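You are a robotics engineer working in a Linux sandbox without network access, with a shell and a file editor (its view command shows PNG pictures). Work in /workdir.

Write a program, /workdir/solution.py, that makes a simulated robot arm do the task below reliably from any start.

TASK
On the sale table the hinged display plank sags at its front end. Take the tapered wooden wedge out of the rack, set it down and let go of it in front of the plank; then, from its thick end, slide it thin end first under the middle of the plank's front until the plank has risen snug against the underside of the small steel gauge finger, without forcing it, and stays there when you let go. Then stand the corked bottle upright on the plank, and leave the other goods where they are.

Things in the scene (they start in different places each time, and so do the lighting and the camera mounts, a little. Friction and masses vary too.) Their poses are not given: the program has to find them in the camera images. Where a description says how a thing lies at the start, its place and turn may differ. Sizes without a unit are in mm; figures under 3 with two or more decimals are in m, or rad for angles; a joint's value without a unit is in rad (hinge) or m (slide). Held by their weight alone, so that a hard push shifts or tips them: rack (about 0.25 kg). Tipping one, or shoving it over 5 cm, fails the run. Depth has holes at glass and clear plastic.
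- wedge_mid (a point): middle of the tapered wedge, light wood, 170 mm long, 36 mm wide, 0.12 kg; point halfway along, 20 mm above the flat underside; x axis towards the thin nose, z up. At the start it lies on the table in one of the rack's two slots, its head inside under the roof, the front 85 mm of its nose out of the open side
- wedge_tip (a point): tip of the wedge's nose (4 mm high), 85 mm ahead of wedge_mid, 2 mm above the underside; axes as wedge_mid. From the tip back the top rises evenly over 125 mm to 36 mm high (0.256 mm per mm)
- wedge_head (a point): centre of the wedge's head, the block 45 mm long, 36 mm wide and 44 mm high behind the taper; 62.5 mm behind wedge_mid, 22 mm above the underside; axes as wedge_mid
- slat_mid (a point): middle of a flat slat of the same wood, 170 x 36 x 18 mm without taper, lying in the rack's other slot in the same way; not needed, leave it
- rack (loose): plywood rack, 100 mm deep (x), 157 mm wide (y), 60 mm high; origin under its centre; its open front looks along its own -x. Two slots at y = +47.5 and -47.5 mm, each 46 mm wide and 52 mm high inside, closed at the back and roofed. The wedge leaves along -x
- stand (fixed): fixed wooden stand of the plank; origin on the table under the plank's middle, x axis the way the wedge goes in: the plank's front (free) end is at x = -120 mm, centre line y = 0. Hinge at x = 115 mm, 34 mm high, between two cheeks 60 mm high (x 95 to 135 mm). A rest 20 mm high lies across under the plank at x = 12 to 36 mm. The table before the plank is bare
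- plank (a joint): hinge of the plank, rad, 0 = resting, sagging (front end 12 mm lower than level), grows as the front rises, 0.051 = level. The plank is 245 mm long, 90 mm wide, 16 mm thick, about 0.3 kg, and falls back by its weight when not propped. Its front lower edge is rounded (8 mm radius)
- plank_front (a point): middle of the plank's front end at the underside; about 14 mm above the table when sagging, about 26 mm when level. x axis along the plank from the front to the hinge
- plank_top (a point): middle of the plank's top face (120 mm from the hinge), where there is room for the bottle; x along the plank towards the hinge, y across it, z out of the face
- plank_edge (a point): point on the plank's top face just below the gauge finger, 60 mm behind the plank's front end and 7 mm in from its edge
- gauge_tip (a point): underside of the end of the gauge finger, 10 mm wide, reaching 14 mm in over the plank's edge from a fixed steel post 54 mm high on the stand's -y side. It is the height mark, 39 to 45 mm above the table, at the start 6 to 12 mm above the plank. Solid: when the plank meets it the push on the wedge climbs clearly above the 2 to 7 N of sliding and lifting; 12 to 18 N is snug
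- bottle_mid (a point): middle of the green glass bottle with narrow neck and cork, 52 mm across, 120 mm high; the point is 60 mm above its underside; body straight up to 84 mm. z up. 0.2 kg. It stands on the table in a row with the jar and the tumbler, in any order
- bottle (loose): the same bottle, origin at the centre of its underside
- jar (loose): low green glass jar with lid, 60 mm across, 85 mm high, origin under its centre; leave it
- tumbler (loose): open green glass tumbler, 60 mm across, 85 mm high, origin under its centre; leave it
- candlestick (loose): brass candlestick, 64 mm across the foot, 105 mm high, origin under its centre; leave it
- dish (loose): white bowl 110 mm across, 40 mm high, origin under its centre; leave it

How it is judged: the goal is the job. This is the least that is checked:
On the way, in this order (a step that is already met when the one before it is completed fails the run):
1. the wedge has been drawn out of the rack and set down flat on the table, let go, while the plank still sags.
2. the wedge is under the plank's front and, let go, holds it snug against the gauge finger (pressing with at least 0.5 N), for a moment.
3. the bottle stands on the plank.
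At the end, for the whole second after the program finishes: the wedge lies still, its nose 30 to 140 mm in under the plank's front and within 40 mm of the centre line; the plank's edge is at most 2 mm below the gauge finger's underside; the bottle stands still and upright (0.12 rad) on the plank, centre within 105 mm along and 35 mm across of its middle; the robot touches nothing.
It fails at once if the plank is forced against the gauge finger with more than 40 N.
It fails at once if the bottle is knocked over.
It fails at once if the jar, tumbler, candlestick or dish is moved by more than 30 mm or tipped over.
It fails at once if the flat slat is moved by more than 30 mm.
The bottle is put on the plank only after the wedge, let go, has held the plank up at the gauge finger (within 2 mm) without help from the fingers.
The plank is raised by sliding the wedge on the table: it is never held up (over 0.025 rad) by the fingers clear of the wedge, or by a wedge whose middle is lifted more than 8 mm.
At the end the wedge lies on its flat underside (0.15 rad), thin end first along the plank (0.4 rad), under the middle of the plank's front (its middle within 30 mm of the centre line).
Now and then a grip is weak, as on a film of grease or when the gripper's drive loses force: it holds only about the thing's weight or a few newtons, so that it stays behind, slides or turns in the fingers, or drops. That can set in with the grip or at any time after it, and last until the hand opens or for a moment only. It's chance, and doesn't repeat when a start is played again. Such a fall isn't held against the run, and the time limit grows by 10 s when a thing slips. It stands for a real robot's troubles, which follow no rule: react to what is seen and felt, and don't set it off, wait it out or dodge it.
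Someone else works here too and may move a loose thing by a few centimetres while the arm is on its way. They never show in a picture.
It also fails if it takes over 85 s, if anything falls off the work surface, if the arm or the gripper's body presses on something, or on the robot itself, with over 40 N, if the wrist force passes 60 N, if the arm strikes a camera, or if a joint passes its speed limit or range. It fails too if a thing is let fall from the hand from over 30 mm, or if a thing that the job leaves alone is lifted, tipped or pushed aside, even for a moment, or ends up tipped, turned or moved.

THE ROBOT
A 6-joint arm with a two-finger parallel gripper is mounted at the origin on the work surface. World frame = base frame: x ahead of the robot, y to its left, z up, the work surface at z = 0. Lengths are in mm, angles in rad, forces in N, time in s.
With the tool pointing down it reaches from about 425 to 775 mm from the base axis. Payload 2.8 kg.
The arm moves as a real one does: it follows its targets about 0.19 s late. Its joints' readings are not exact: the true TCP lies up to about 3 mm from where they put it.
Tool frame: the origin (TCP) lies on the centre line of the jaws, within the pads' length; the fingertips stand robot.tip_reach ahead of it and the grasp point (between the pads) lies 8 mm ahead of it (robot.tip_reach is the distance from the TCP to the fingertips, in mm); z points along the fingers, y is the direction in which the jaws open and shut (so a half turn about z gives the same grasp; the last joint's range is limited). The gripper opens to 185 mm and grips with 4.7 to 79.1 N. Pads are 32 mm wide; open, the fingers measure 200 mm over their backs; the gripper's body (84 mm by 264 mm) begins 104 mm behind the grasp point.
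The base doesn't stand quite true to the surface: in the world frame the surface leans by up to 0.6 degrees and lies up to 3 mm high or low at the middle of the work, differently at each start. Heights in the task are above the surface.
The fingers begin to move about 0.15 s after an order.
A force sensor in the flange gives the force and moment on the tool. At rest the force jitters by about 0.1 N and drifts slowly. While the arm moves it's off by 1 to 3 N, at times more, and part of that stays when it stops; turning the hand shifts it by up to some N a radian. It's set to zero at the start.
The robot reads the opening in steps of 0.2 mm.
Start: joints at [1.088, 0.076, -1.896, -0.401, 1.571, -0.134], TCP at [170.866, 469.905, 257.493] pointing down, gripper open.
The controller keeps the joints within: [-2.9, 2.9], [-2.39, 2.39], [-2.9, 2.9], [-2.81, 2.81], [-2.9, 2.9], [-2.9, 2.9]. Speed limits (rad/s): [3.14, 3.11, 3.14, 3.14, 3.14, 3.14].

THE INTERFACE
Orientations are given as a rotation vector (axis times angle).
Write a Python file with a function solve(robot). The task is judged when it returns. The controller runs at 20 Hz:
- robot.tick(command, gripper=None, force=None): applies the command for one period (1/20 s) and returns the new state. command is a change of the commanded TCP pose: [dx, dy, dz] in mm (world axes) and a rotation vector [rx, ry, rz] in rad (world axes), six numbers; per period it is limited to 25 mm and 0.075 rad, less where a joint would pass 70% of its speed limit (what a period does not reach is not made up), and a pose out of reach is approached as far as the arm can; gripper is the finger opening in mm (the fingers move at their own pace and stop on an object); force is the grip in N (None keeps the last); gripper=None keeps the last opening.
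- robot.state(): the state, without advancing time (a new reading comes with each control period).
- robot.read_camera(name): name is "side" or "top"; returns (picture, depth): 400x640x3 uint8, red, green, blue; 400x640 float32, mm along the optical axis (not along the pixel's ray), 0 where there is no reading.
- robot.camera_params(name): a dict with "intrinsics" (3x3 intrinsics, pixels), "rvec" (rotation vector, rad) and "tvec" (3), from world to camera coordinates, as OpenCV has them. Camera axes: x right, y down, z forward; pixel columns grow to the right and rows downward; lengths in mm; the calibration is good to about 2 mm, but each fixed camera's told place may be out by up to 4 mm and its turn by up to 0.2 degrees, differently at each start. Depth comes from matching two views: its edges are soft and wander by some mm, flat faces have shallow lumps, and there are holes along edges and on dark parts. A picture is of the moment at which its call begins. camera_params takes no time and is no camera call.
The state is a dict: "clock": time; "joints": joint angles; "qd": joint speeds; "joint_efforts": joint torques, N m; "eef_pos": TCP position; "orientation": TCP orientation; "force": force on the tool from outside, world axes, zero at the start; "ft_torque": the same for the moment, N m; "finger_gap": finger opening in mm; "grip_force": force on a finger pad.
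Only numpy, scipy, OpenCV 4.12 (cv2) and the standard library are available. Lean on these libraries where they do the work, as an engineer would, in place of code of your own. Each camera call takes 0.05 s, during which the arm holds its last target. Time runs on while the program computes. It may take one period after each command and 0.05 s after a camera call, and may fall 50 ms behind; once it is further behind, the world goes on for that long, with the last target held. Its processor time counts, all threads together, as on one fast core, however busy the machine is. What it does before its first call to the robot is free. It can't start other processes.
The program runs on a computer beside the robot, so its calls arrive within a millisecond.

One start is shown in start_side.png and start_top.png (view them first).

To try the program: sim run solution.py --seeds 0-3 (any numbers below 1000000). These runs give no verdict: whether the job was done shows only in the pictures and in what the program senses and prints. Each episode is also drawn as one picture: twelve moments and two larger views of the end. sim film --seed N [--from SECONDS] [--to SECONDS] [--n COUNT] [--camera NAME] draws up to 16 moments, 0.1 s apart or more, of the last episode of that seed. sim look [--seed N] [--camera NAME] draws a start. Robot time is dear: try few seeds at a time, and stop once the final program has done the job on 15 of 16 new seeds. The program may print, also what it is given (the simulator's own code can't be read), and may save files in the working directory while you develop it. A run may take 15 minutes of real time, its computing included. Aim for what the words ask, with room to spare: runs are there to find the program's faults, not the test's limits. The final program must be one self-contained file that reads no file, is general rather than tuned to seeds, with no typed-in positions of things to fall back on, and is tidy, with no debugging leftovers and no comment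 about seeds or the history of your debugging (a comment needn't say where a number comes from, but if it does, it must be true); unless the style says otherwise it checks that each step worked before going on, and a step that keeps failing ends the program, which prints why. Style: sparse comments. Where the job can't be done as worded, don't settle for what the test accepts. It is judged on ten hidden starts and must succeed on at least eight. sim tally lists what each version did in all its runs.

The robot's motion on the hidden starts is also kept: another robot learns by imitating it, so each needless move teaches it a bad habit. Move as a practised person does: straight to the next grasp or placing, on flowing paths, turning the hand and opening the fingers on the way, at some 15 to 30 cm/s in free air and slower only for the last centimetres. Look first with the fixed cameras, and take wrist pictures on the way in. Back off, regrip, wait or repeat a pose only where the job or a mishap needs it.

View /workdir/start_side.png

View /workdir/start_top.png

```bash
cd /workdir; ls -la; sim --help; sim run --help; sim look --help; sim film --help; nproc; python3 -V
```

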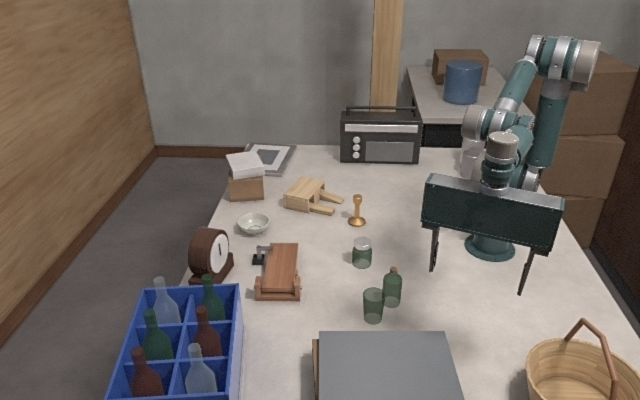

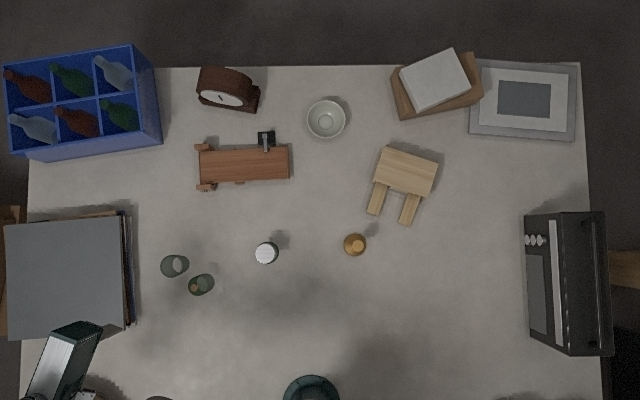

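```text
total 660
drwxr-xr-x  3 agent agent   4096 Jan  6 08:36 .
drwxr-xr-x 23 root  root    4096 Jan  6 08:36 ..
drwxr-xr-x  2 agent agent   4096 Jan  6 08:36 pics
-rw-r--r--  1 agent agent 329296 Jan  1  1970 start_side.png
-rw-r--r--  1 agent agent 328549 Jan  1  1970 start_top.png
usage: sim [-h] {run,look,film,tally} ...

positional arguments:
  {run,look,film,tally}

options:
  -h, --help            show this help message and exit
usage: sim run [-h] [--seeds SEEDS] [--film] program

positional arguments:
  program

options:
  -h, --help     show this help message and exit
  --seeds SEEDS
  --film
usage: sim look [-h] [--seed SEED] [--camera CAMERA]

options:
  -h, --help       show this help message and exit
  --seed SEED
  --camera CAMERA
usage: sim film [-h] [--seed SEED] [--from START] [--to STOP] [--n N]
                [--camera CAMERA]

options:
  -h, --help       show this help message and exit
  --seed SEED
  --from START
  --to STOP
  --n N
  --camera CAMERA
4
Python 3.13.15
```

```bash
cd /workdir; mkdir -p data; cat > cap.py <<'E'
import numpy as np, os, pickle
def solve(robot):
    d={}
    for c in ("side","top"):
        d[c]=[robot.read_camera(c) for _ in range(3)]
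        d[c+"_p"]=robot.camera_params(c)
    d["state"]=robot.state(); d["tip"]=robot.tip_reach
    print(d["state"],d["tip"],d["side_p"],d["top_p"],[a for a in dir(robot) if a[0]!='_'])
    n=len(os.listdir("data"))
    pickle.dump(d,open(f"data/c{n}_{os.getpid()}.pkl","wb"))
E
time sim run cap.py --seeds 0-1; ls data pics; sim tally
```

```text
seed 0: ran (1.6 s)
  peaks (forces smoothed over 0.04 s; joint_speed as a share of its limit): {'wrist_N': 0.15, 'joint_speed': 0.0}
  printed:
    {'clock': 0.3, 'joints': array([ 1.08799026,  0.07675777, -1.89645517, -0.40046771,  1.5708128 ,
           -0.13399443]), 'qd': array([-0.00117603,  0.00017436,  0.00212401,  0.00096007, -0.00116333,
           -0.00215321]), 'joint_efforts': array([-4.86646142e-02, -2.06976744e+01,  2.54203916e+01, -5.33666743e+00,
            1.77634331e-02, -4.75919885e-03]), 'eef_pos': array([170.65460105, 469.49848272, 256.70414323]), 'orientation': array([ 2.57249112,  1.801765  , -0.00273072]), 'force': array([-0.07099708,  0.02050549, -0.04060419]), 'ft_torque': array([ 0.00996115, -0.0016818 ,  0.00116833]), 'grip_force': 0.0, 'finger_gap': 184.556} 19.0 {'intrinsics': array([[503.0157717 ,   0.        , 314.58677304],
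           [  0.        , 503.0157717 , 212.54556229],
           [  0.        ,   0.        ,   1.        ]]), 'rvec': array([ 0.14574189, -2.71821584,  1.49957484]), 'tvec': array([ 558.90924399,  106.95062975, 1629.86137329])} {'intrinsics': array([[450.04354956,   0.        , 319.45429189],
           [  0.        , 450.04354956, 192.3630166 ],
           [  0.        ,   0.        ,   1.        ]]), 'rvec': array([ 2.16922896, -2.18245139,  0.09027021]), 'tvec': array([ -23.93583563,  567.71853219, 1206.3572418 ])} ['IKError', 'camera_params', 'read_camera', 'state', 'tick', 'tip_reach']
seed 1: ran (1.6 s)
  peaks (forces smoothed over 0.04 s; joint_speed as a share of its limit): {'wrist_N': 0.15, 'joint_speed': 0.0}
  printed:
    {'clock': 0.3, 'joints': array([ 1.08800753,  0.07674176, -1.89645336, -0.40047658,  1.57080178,
           -0.13399985]), 'qd': array([-1.08624003e-03,  1.36677866e-03,  7.76509385e-05, -6.02099071e-04,
            2.84034248e-05,  8.78553281e-04]), 'joint_efforts': array([-2.03282229e-01, -2.04540340e+01,  2.55179814e+01, -5.42554163e+00,
           -3.31476237e-02, -1.50626350e-02]), 'eef_pos': array([170.65047584, 469.50283608, 256.71479454]), 'orientation': array([ 2.57247272,  1.80179561, -0.00268554]), 'force': array([-0.11581392, -0.10555186,  0.02365744]), 'ft_torque': array([-0.01868007,  0.00116152, -0.00739882]), 'grip_force': 0.0, 'finger_gap': 184.556} 19.0 {'intrinsics': array([[503.0157717 ,   0.        , 314.58677304],
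           [  0.        , 503.0157717 , 212.54556229],
           [  0.        ,   0.        ,   1.        ]]), 'rvec': array([ 0.09160719, -2.71110517,  1.49303784]), 'tvec': array([ 560.24632781,   79.00392195, 1652.26902651])} {'intrinsics': array([[450.04354956,   0.        , 319.45429189],
           [  0.        , 450.04354956, 192.3630166 ],
           [  0.        ,   0.        ,   1.        ]]), 'rvec': array([ 2.15477634, -2.19880904,  0.09501816]), 'tvec': array([  -3.31597207,  566.04054072, 1226.79062389])} ['IKError', 'camera_params', 'read_camera', 'state', 'tick', 'tip_reach']
2 run
data:
c0_880.pkl
c1_881.pkl

pics:
version 1, cap.py: 2 runs, on seeds 0-1; peak wrist force 0 N, highest fall 0 mm, largest shift of a thing to be left alone 0 mm
The program as it stands hasn't run.

real	0m14.928s
user	0m0.065s
sys	0m0.016s
```

```bash
cd /workdir; sed -i '/print(/d' cap.py; sim run cap.py --seeds 2-13 | grep -c ran; ls data pics; cat > view.py <<'E'
import pickle,glob,cv2,numpy as np,re
fs=sorted(glob.glob('data/c*.pkl'),key=lambda f:int(re.findall(r'\d+',f)[0]))
D=[pickle.load(open(f,'rb')) for f in fs]
if __name__=="__main__":
  for c in('top','side'):
    im=[d[c][0][0][:,:,::-1] for d in D[:12]]
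    cv2.imwrite(f'm_{c}.png',np.vstack([np.hstack(im[i:i+3]) for i in range(0,12,3)]))
E
python3 view.py
```

View /workdir/m_top.png

View /workdir/m_side.png

```text
12
data:
c0_880.pkl
c10_3349.pkl
c11_3350.pkl
c12_3358.pkl
c13_3355.pkl
c1_881.pkl
c2_1397.pkl
c3_1400.pkl
c4_1398.pkl
c5_1396.pkl
c6_2381.pkl
c7_2372.pkl
c8_2375.pkl
c9_2378.pkl

pics:
```

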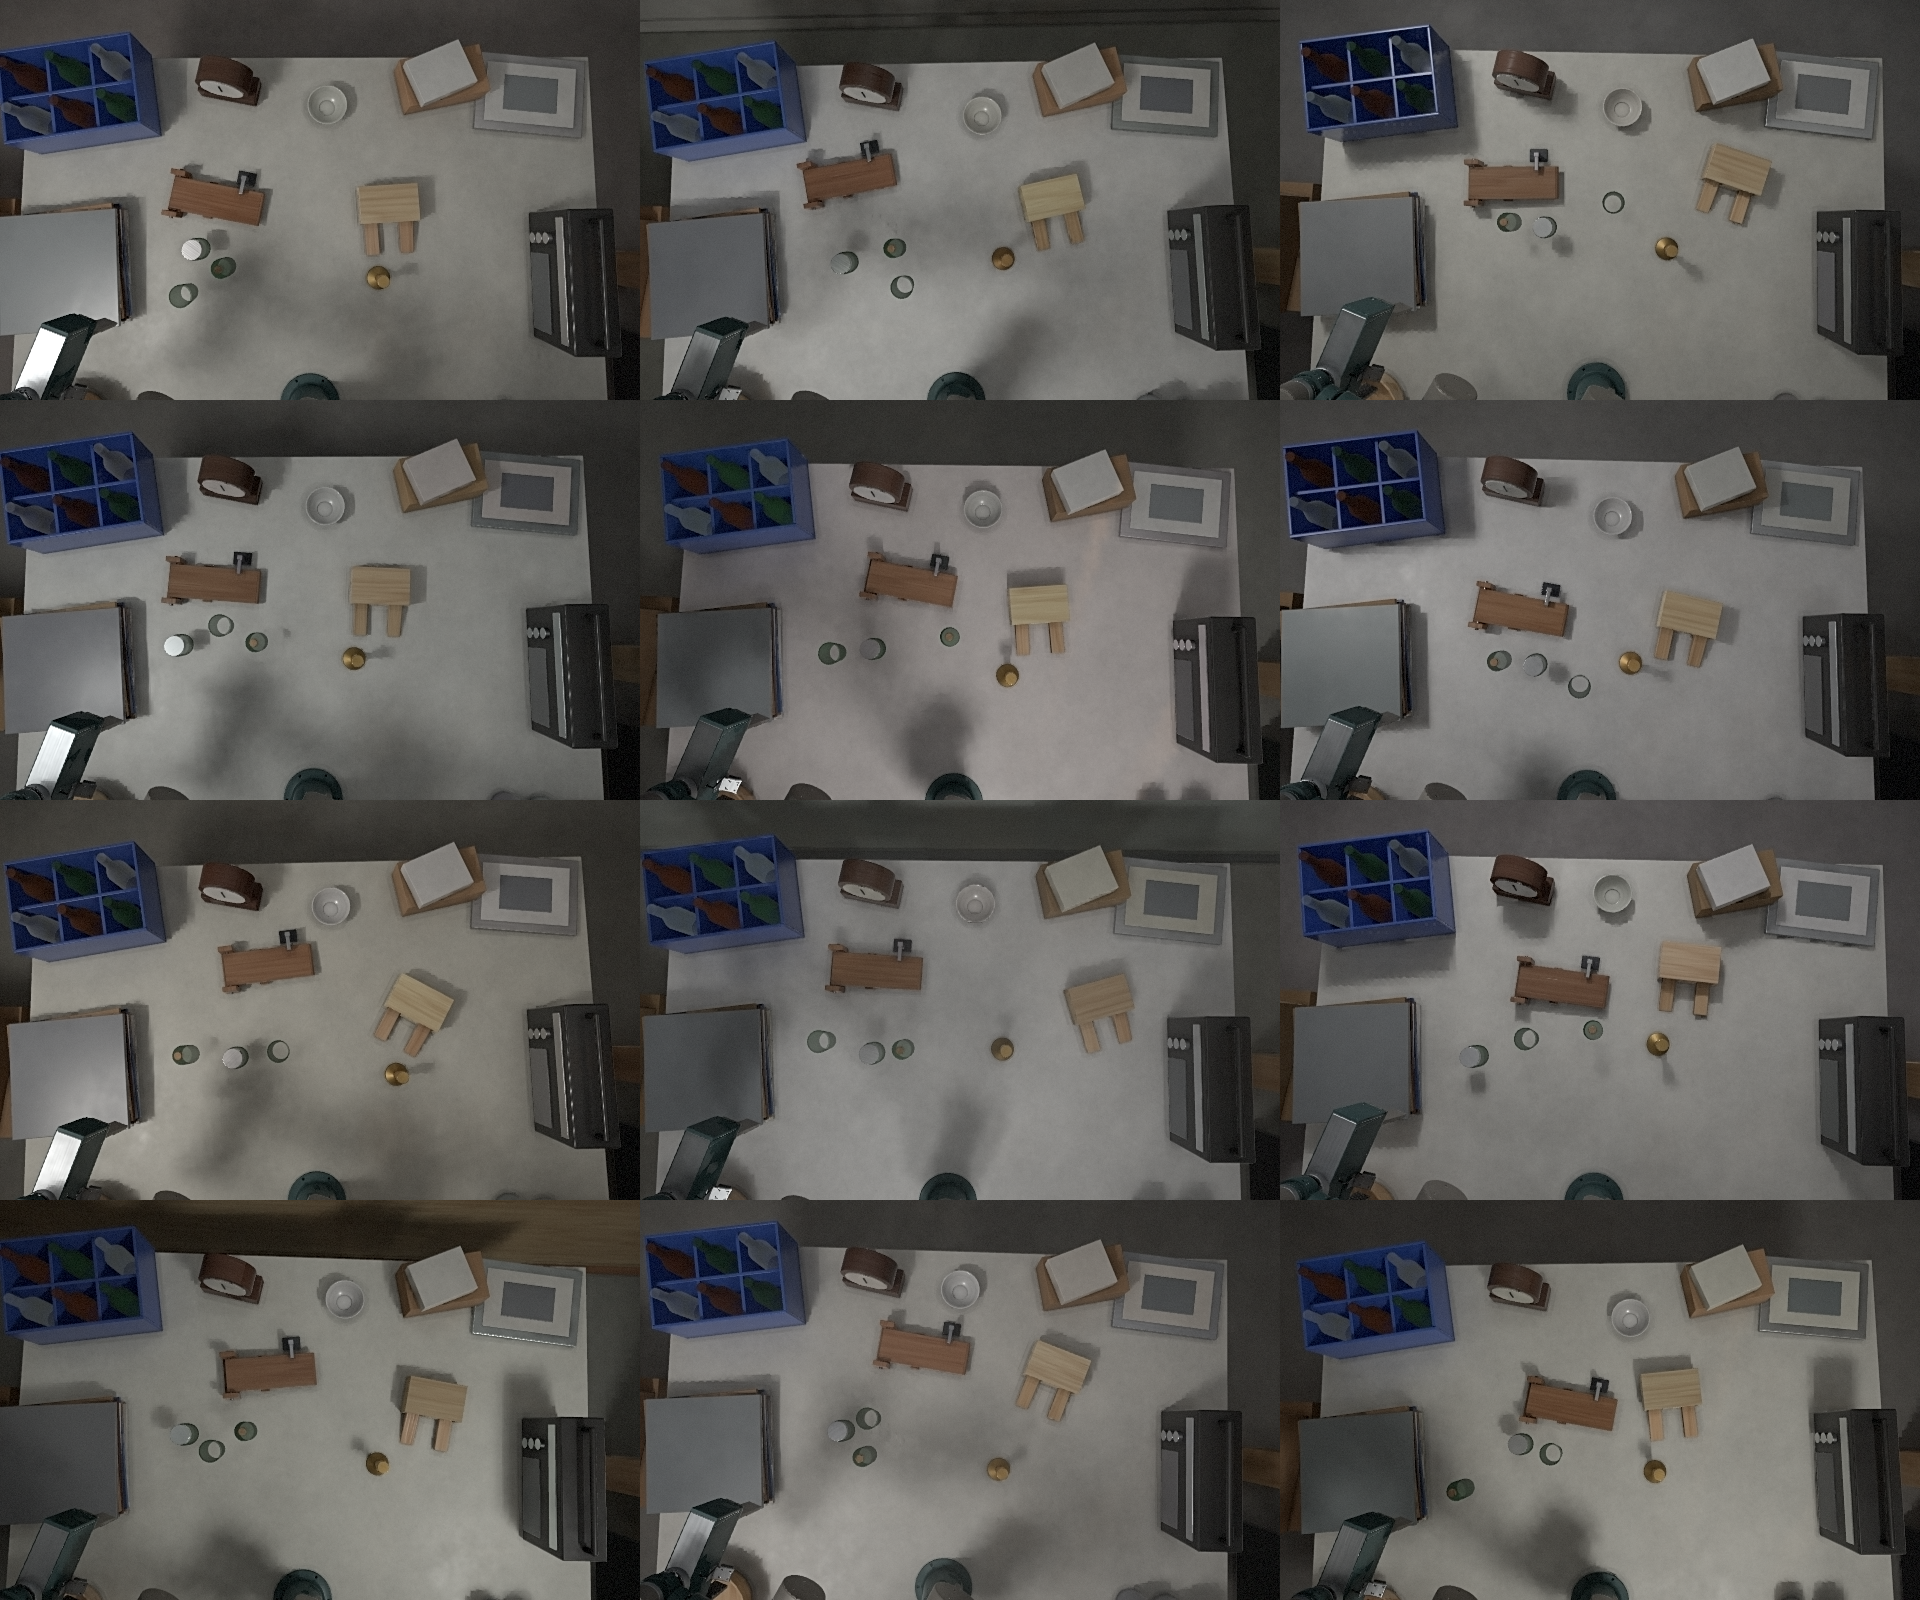

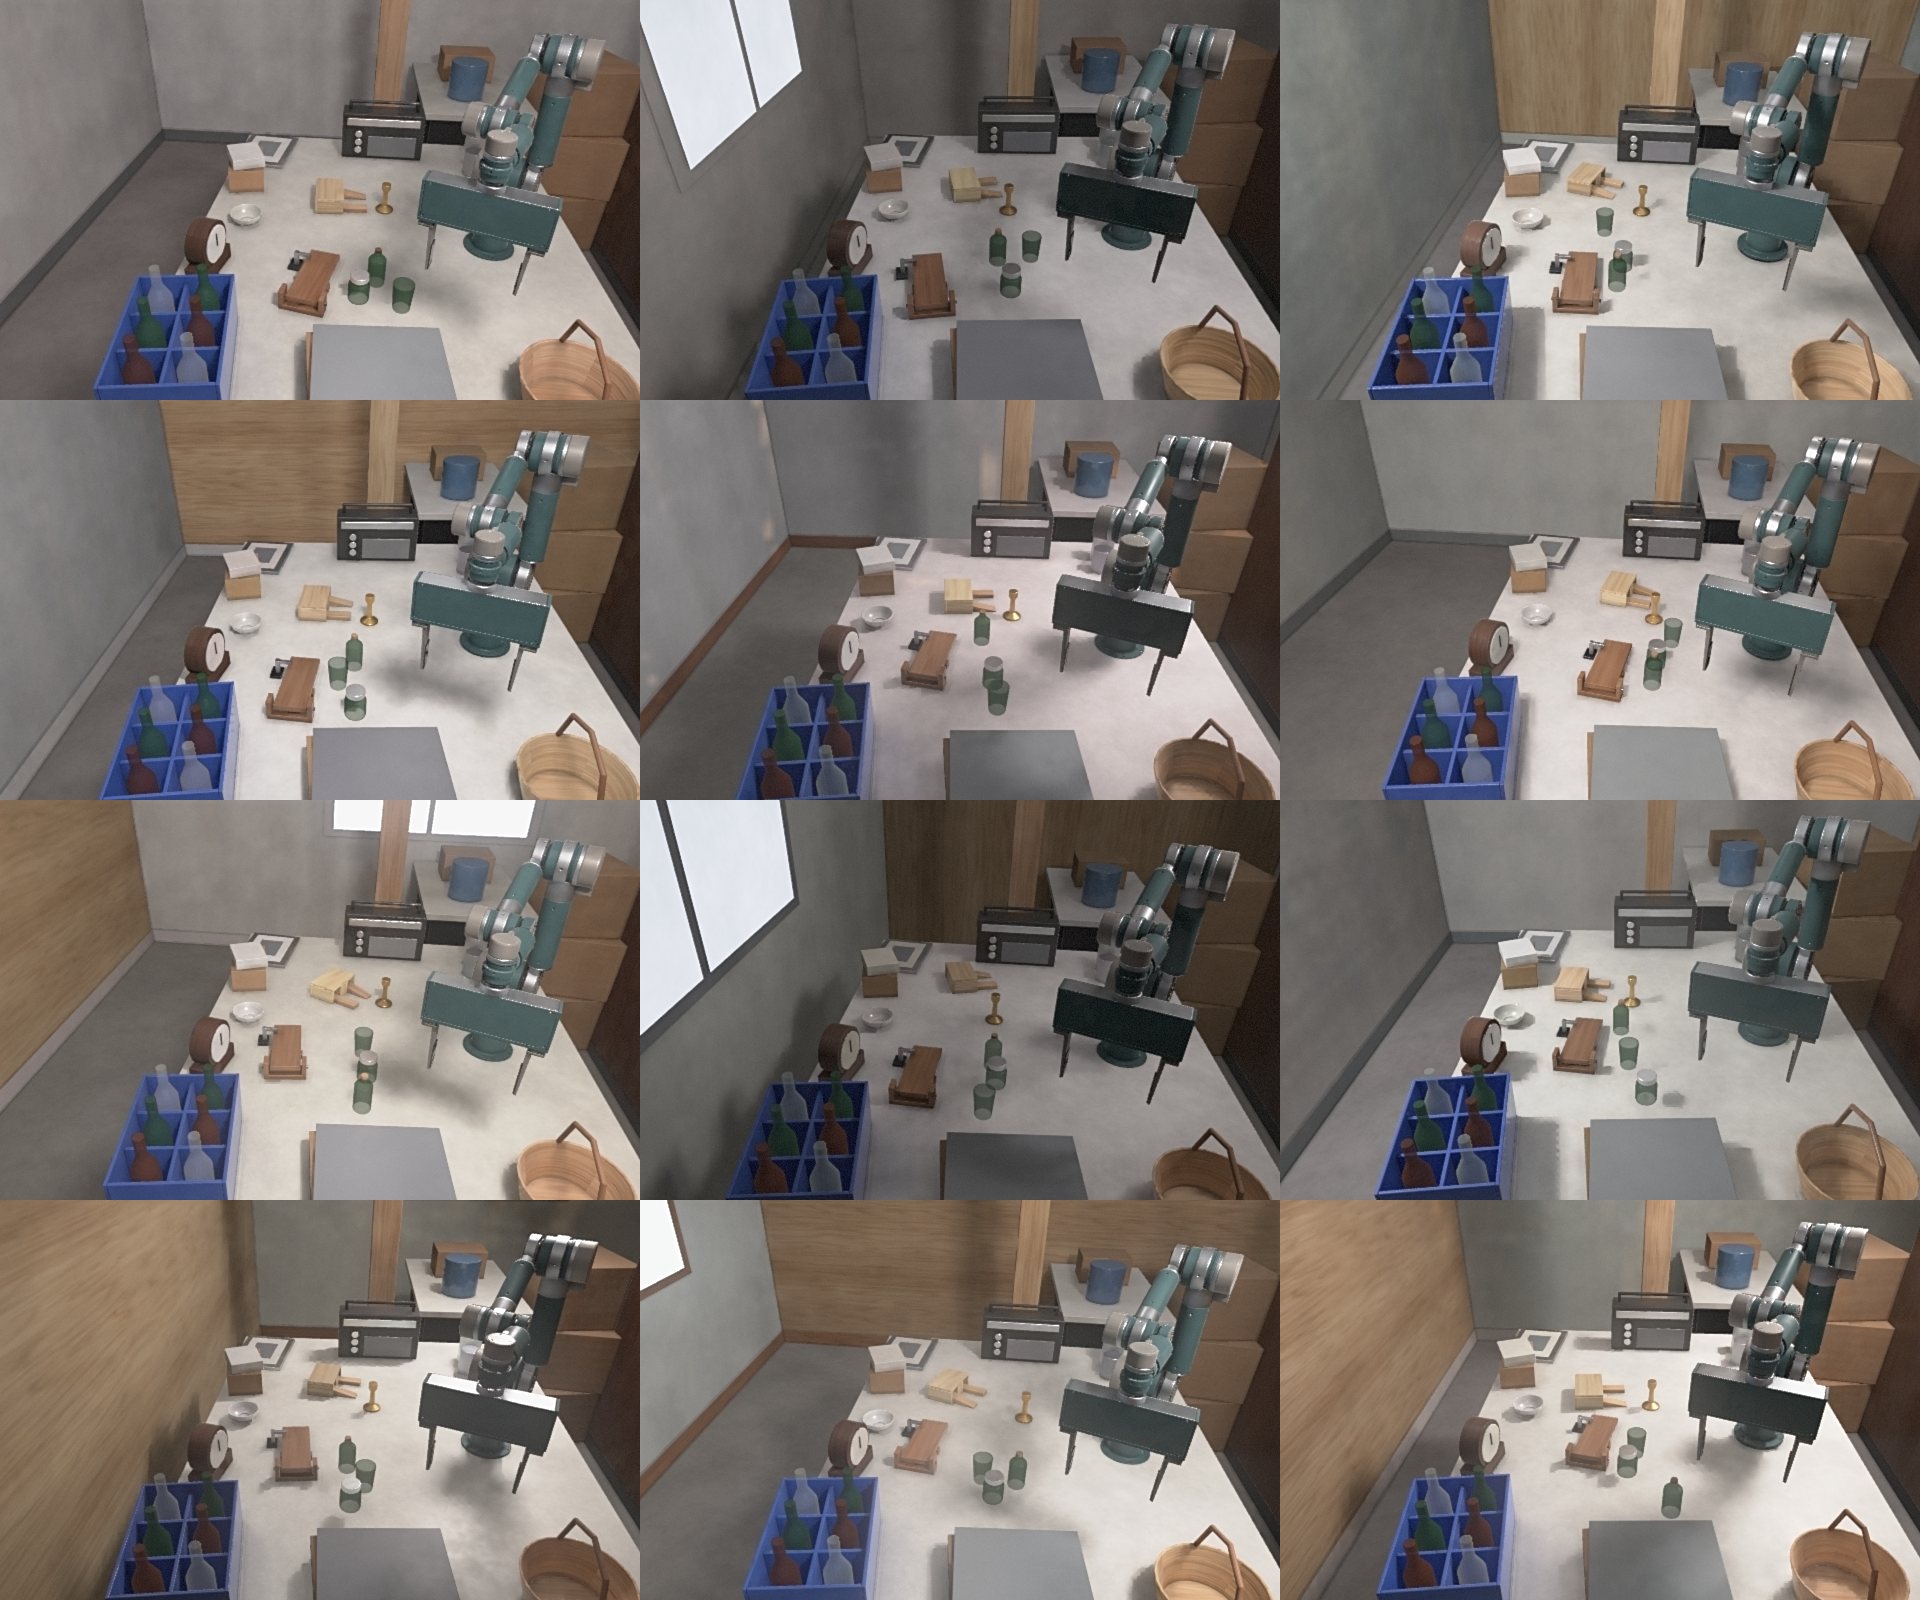

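```bash
cd /workdir; cat > v2.py <<'E'
from view import *
def cloud(dep,p):
    K=p['intrinsics'];R=cv2.Rodrigues(p['rvec'])[0];t=p['tvec']
    v,u=np.mgrid[:400,:640]
    P=np.stack([(u-K[0,2])/K[0,0]*dep,(v-K[1,2])/K[1,1]*dep,dep],-1)
    return (P-t)@R
if __name__=="__main__":
  for c in('top','side'):
    p=D[0][c+'_p'];print(-cv2.Rodrigues(p['rvec'])[0].T@p['tvec'])
  out=[]
  for i in (0,11):
    d=D[i];row=[]
    for c,sl in(('top',np.s_[100:320,150:450]),('side',np.s_[130:350,190:490])):
        im,dep=d[c][0];P=cloud(dep,d[c+'_p'])
        h=cv2.applyColorMap(np.clip((P[...,2]+10)*3,0,255).astype('u1'),cv2.COLORMAP_TURBO);h[dep==0]=0
        out.append(np.hstack([cv2.resize(a[sl],None,fx=3,fy=3,interpolation=cv2.INTER_NEAREST) for a in (im[:,:,::-1],h)]))
        print(c,np.std((d[c][0][1]-d[c][1][1])[(dep>0)&(d[c][1][1]>0)&(abs(P[...,2])<6)]))
  cv2.imwrite('a.png',np.vstack(out[:2]));cv2.imwrite('b.png',np.vstack(out[2:]))
E
python3 v2.py
```

View /workdir/a.png

View /workdir/b.png

```text
[ 461.68398864  -30.9971839  1250.62469194]
[ 441.31665964 1370.94553381  951.84769035]
top 3.4591064
side 6.833055
top 3.5424995
side 7.1699653
```

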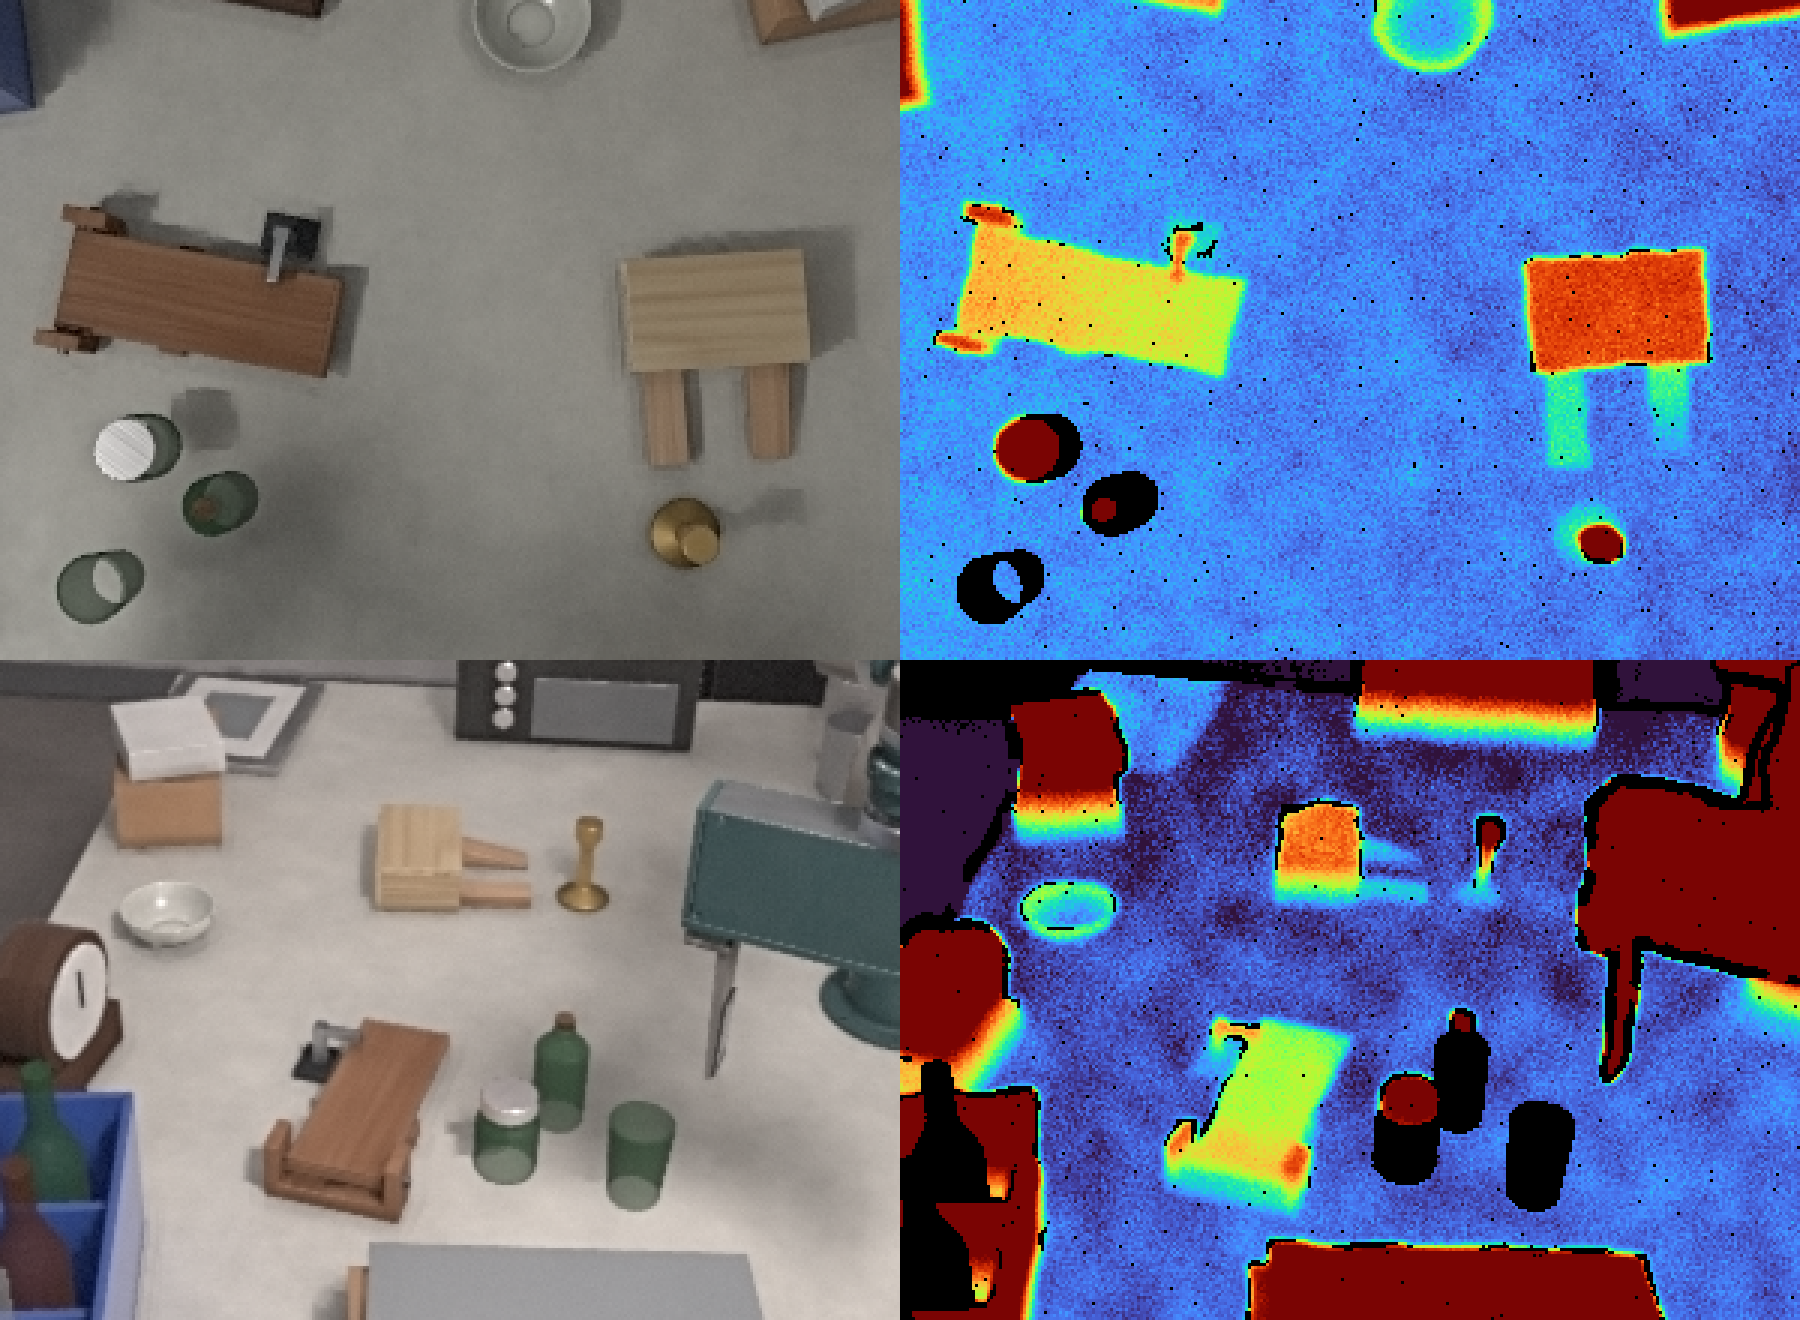

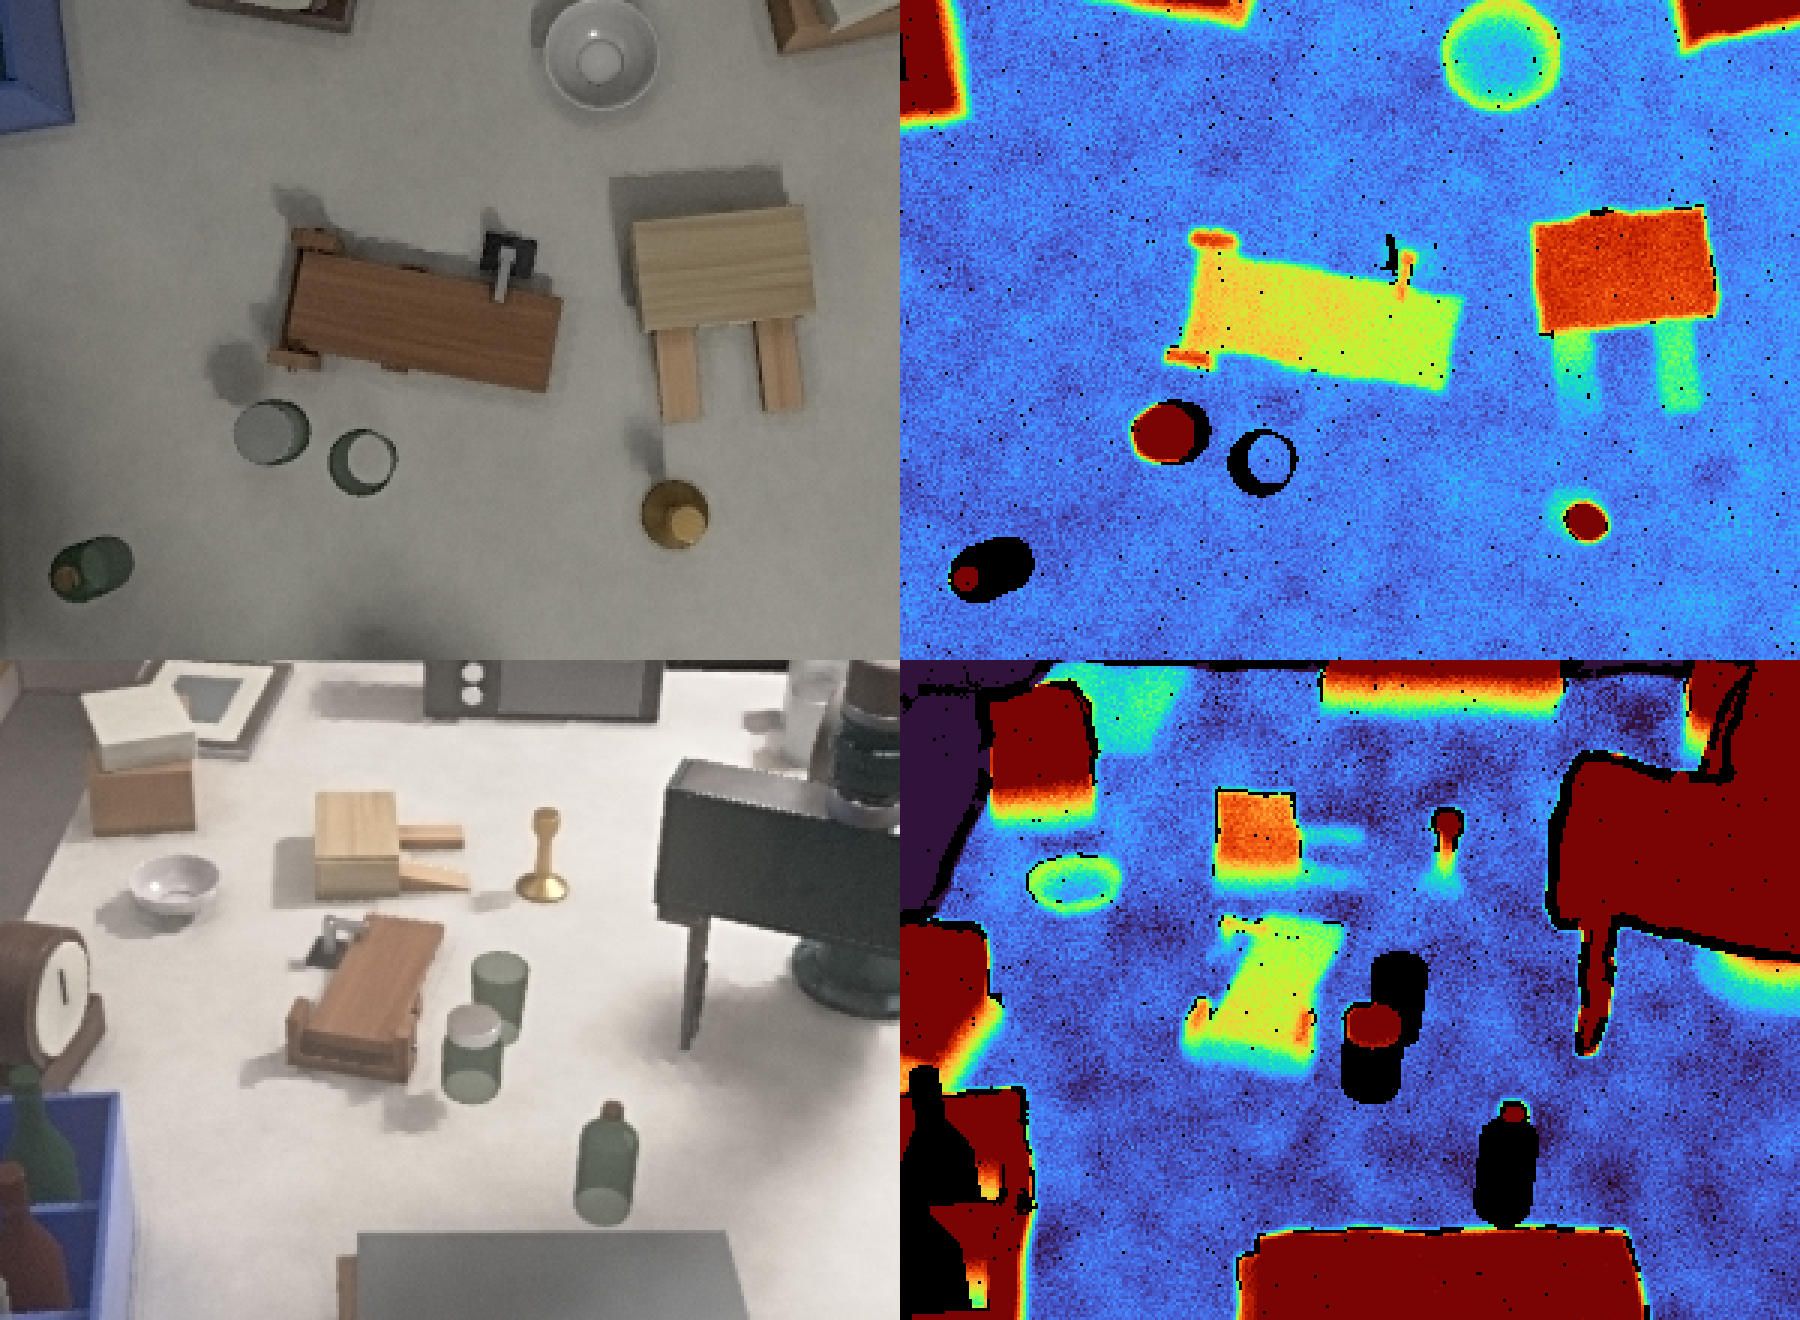

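```bash
cd /workdir; cat > v3.py <<'E'
from v2 import *
from scipy import ndimage as ni
for i,d in enumerate(D):
    im,dep=d['top'][0];P=cloud(dep,d['top_p'])
    pl=[]
    for c in('side','top'):
        Q=cloud(d[c][0][1],d[c+'_p']);m=(abs(Q[...,2])<15)&(Q[...,0]>250)&(Q[...,0]<750)&(abs(Q[...,1])<400)
        q=Q[m];A=np.c_[q[:,0]-550,q[:,1],np.ones(len(q))];k=np.ones(len(q),bool)
        for _ in range(4):
            co=np.linalg.lstsq(A[k],q[k,2],rcond=None)[0];k=abs(A@co-q[:,2])<6
        pl.append(np.round(co*[1000,1000,1],1))
    h=P[...,2]-((P[...,0]-550)*co[0]+P[...,1]*co[1]+co[2])
    m=((h>20)|(dep==0))
    m=cv2.morphologyEx(m.astype('u1'),cv2.MORPH_OPEN,np.ones((3,3)))
    l,n=ni.label(m);print(i,pl)
    for j in range(1,n+1):
        k=(l==j)&(dep>0)
        if k.sum()<10:continue
        top=np.percentile(h[k],85);k&=h>top-14
        (cx,cy),(a,b),an=cv2.minAreaRect(P[k][:,:2].astype('f4'))
        if 200<cx<1000 and abs(cy)<450 and (i<1 or cx<800): print('    ',[round(x) for x in(cx,cy,np.hypot(cx,cy),a,b,an,top)])
E
python3 v3.py; time sim look --seed 20 --camera top
```

```text
0 [array([-4.3,  5.6, -2.9]), array([-0. ,  6.9,  3.8])]
     [868, -341, 933, 124, 161, 23, 131]
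     [861, 218, 888, 94, 65, 76, 166]
     [815, -49, 816, 101, 112, 28, 33]
     [767, -68, 770, 9, 21, 29, 31]
     [554, 258, 611, 260, 136, 82, 42]
     [536, -212, 576, 100, 154, 3, 62]
     [417, 300, 514, 50, 49, 89, 87]
     [369, 227, 433, 17, 16, 0, 120]
     [337, -188, 385, 28, 23, 90, 105]
     [202, 245, 317, 32, 9, 86, 513]
1 [array([-12.2,  -3.5,  -3.9]), array([-9.9,  3. ,  0.5])]
     [782, -83, 787, 105, 102, 1, 32]
     [624, 303, 694, 137, 261, 16, 42]
     [545, -266, 607, 99, 160, 11, 62]
     [418, 163, 449, 18, 18, 89, 122]
     [382, 298, 484, 47, 51, 0, 87]
     [383, -132, 405, 26, 23, 89, 104]
2 [array([ 9.3, -1.5,  1.8]), array([10.4,  1. , -4.1])]
     [791, -58, 793, 110, 109, 85, 34]
     [617, -374, 722, 158, 101, 72, 62]
     [580, 252, 632, 132, 269, 7, 42]
     [223, 430, 484, 126, 143, 67, 471]
     [458, 244, 519, 15, 18, 1, 122]
     [447, 149, 471, 48, 52, 1, 87]
     [394, -192, 438, 23, 24, 1, 106]
3 [array([-0.2,  9.3, -2. ]), array([ 0.4,  8.8, -5.3])]
     [753, -30, 754, 21, 8, 77, 29]
     [596, 275, 656, 267, 136, 89, 42]
     [572, -189, 602, 160, 101, 88, 63]
     [424, 146, 448, 17, 18, 87, 121]
     [419, 357, 550, 49, 53, 6, 88]
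     [373, -119, 391, 29, 23, 88, 105]
4 [array([-4.2, -0.1, -2.2]), array([-7.8, -2.5,  5.4])]
     [760, -79, 764, 9, 7, 87, 29]
     [605, 134, 619, 259, 134, 85, 42]
     [540, -223, 584, 97, 156, 5, 62]
     [448, 17, 449, 18, 18, 1, 122]
     [414, 223, 470, 48, 48, 49, 86]
     [348, -140, 375, 23, 27, 44, 107]
5 [array([ 3.9,  6.7, -4.3]), array([ 3.3,  6.4, -0.1])]
     [788, -59, 791, 109, 108, 2, 33]
     [520, 193, 555, 265, 132, 85, 42]
     [511, -275, 580, 158, 99, 77, 62]
     [233, 446, 504, 76, 144, 69, 449]
     [380, 240, 450, 18, 19, 0, 122]
     [370, 142, 397, 47, 49, 1, 88]
     [374, -115, 391, 26, 24, 90, 105]
6 [array([-6.9, -0.5, -5.5]), array([-7. , -4.6, -2.8])]
     [790, -23, 791, 62, 23, 37, 32]
     [665, 133, 679, 136, 261, 12, 43]
     [535, -291, 609, 159, 101, 61, 62]
     [413, 346, 539, 18, 19, 1, 122]
     [401, 211, 453, 51, 47, 88, 86]
     [341, -227, 410, 30, 23, 57, 106]
     [202, 243, 316, 25, 5, 67, 522]
7 [array([-3.5,  1.2,  4.6]), array([-6.6, -2.1,  3. ])]
     [638, 208, 671, 136, 267, 2, 42]
     [557, -408, 690, 98, 161, 16, 62]
     [415, 120, 433, 18, 18, 47, 122]
     [405, 205, 454, 47, 54, 1, 88]
     [417, -149, 443, 23, 26, 1, 105]
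8 [array([6.9, 5.9, 1.5]), array([ 6.9,  7.2, -3.2])]
     [649, -246, 694, 161, 101, 84, 63]
     [589, 110, 599, 260, 136, 88, 42]
     [226, 436, 491, 94, 142, 64, 462]
     [458, 10, 458, 18, 16, 47, 122]
     [425, -170, 458, 20, 24, 1, 108]
     [380, 328, 502, 49, 53, 2, 86]
9 [array([-7.5, -1.2,  2.4]), array([-3. , -0.3, -3.2])]
     [789, -72, 792, 20, 10, 69, 31]
     [623, 112, 633, 135, 259, 10, 42]
     [553, -347, 653, 158, 100, 81, 62]
     [453, 164, 482, 18, 18, 2, 122]
     [442, 328, 550, 47, 52, 1, 88]
     [368, -199, 419, 26, 24, 89, 105]
10 [array([-8.5,  6. , -3. ]), array([-8. ,  6.2,  1.7])]
     [785, -20, 785, 9, 31, 3, 32]
     [666, 78, 671, 258, 135, 85, 42]
     [618, -300, 687, 160, 102, 70, 63]
     [227, 435, 491, 131, 147, 72, 457]
     [430, 288, 518, 48, 50, 3, 87]
     [364, 222, 427, 18, 19, 48, 121]
     [332, -147, 363, 25, 26, 45, 104]
11 [array([ 2.3, -3.3, -1. ]), array([ 1.1, -4.7,  3.5])]
     [776, -93, 782, 108, 109, 89, 34]
     [570, -199, 604, 100, 158, 6, 61]
     [535, 85, 542, 258, 130, 83, 42]
     [232, 446, 502, 72, 140, 68, 452]
     [425, 211, 475, 53, 45, 90, 87]
     [346, -156, 380, 26, 23, 87, 103]
     [303, 372, 480, 21, 19, 89, 122]
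12 [array([-8.7,  3.1,  2. ]), array([-3.8,  2.1,  4.7])]
     [754, 23, 755, 107, 110, 89, 33]
     [633, -198, 663, 159, 100, 86, 62]
     [588, 246, 637, 262, 134, 89, 42]
     [428, 164, 459, 19, 16, 87, 120]
     [425, 265, 501, 49, 49, 69, 87]
     [386, -160, 418, 27, 22, 43, 106]
     [201, 246, 318, 31, 14, 89, 521]
13 [array([ 5.4, -6.6, -0.6]), array([ 9. , -2.1,  0.5])]
     [767, -48, 768, 106, 106, 41, 33]
     [600, -364, 701, 100, 160, 14, 63]
     [570, 92, 577, 260, 131, 87, 42]
     [506, 317, 597, 18, 15, 89, 122]
     [451, 153, 476, 47, 50, 0, 85]
     [342, -177, 385, 25, 25, 88, 105]
picture: /workdir/pics/look_1.png

real	0m5.937s
user	0m0.048s
sys	0m0.020s
```

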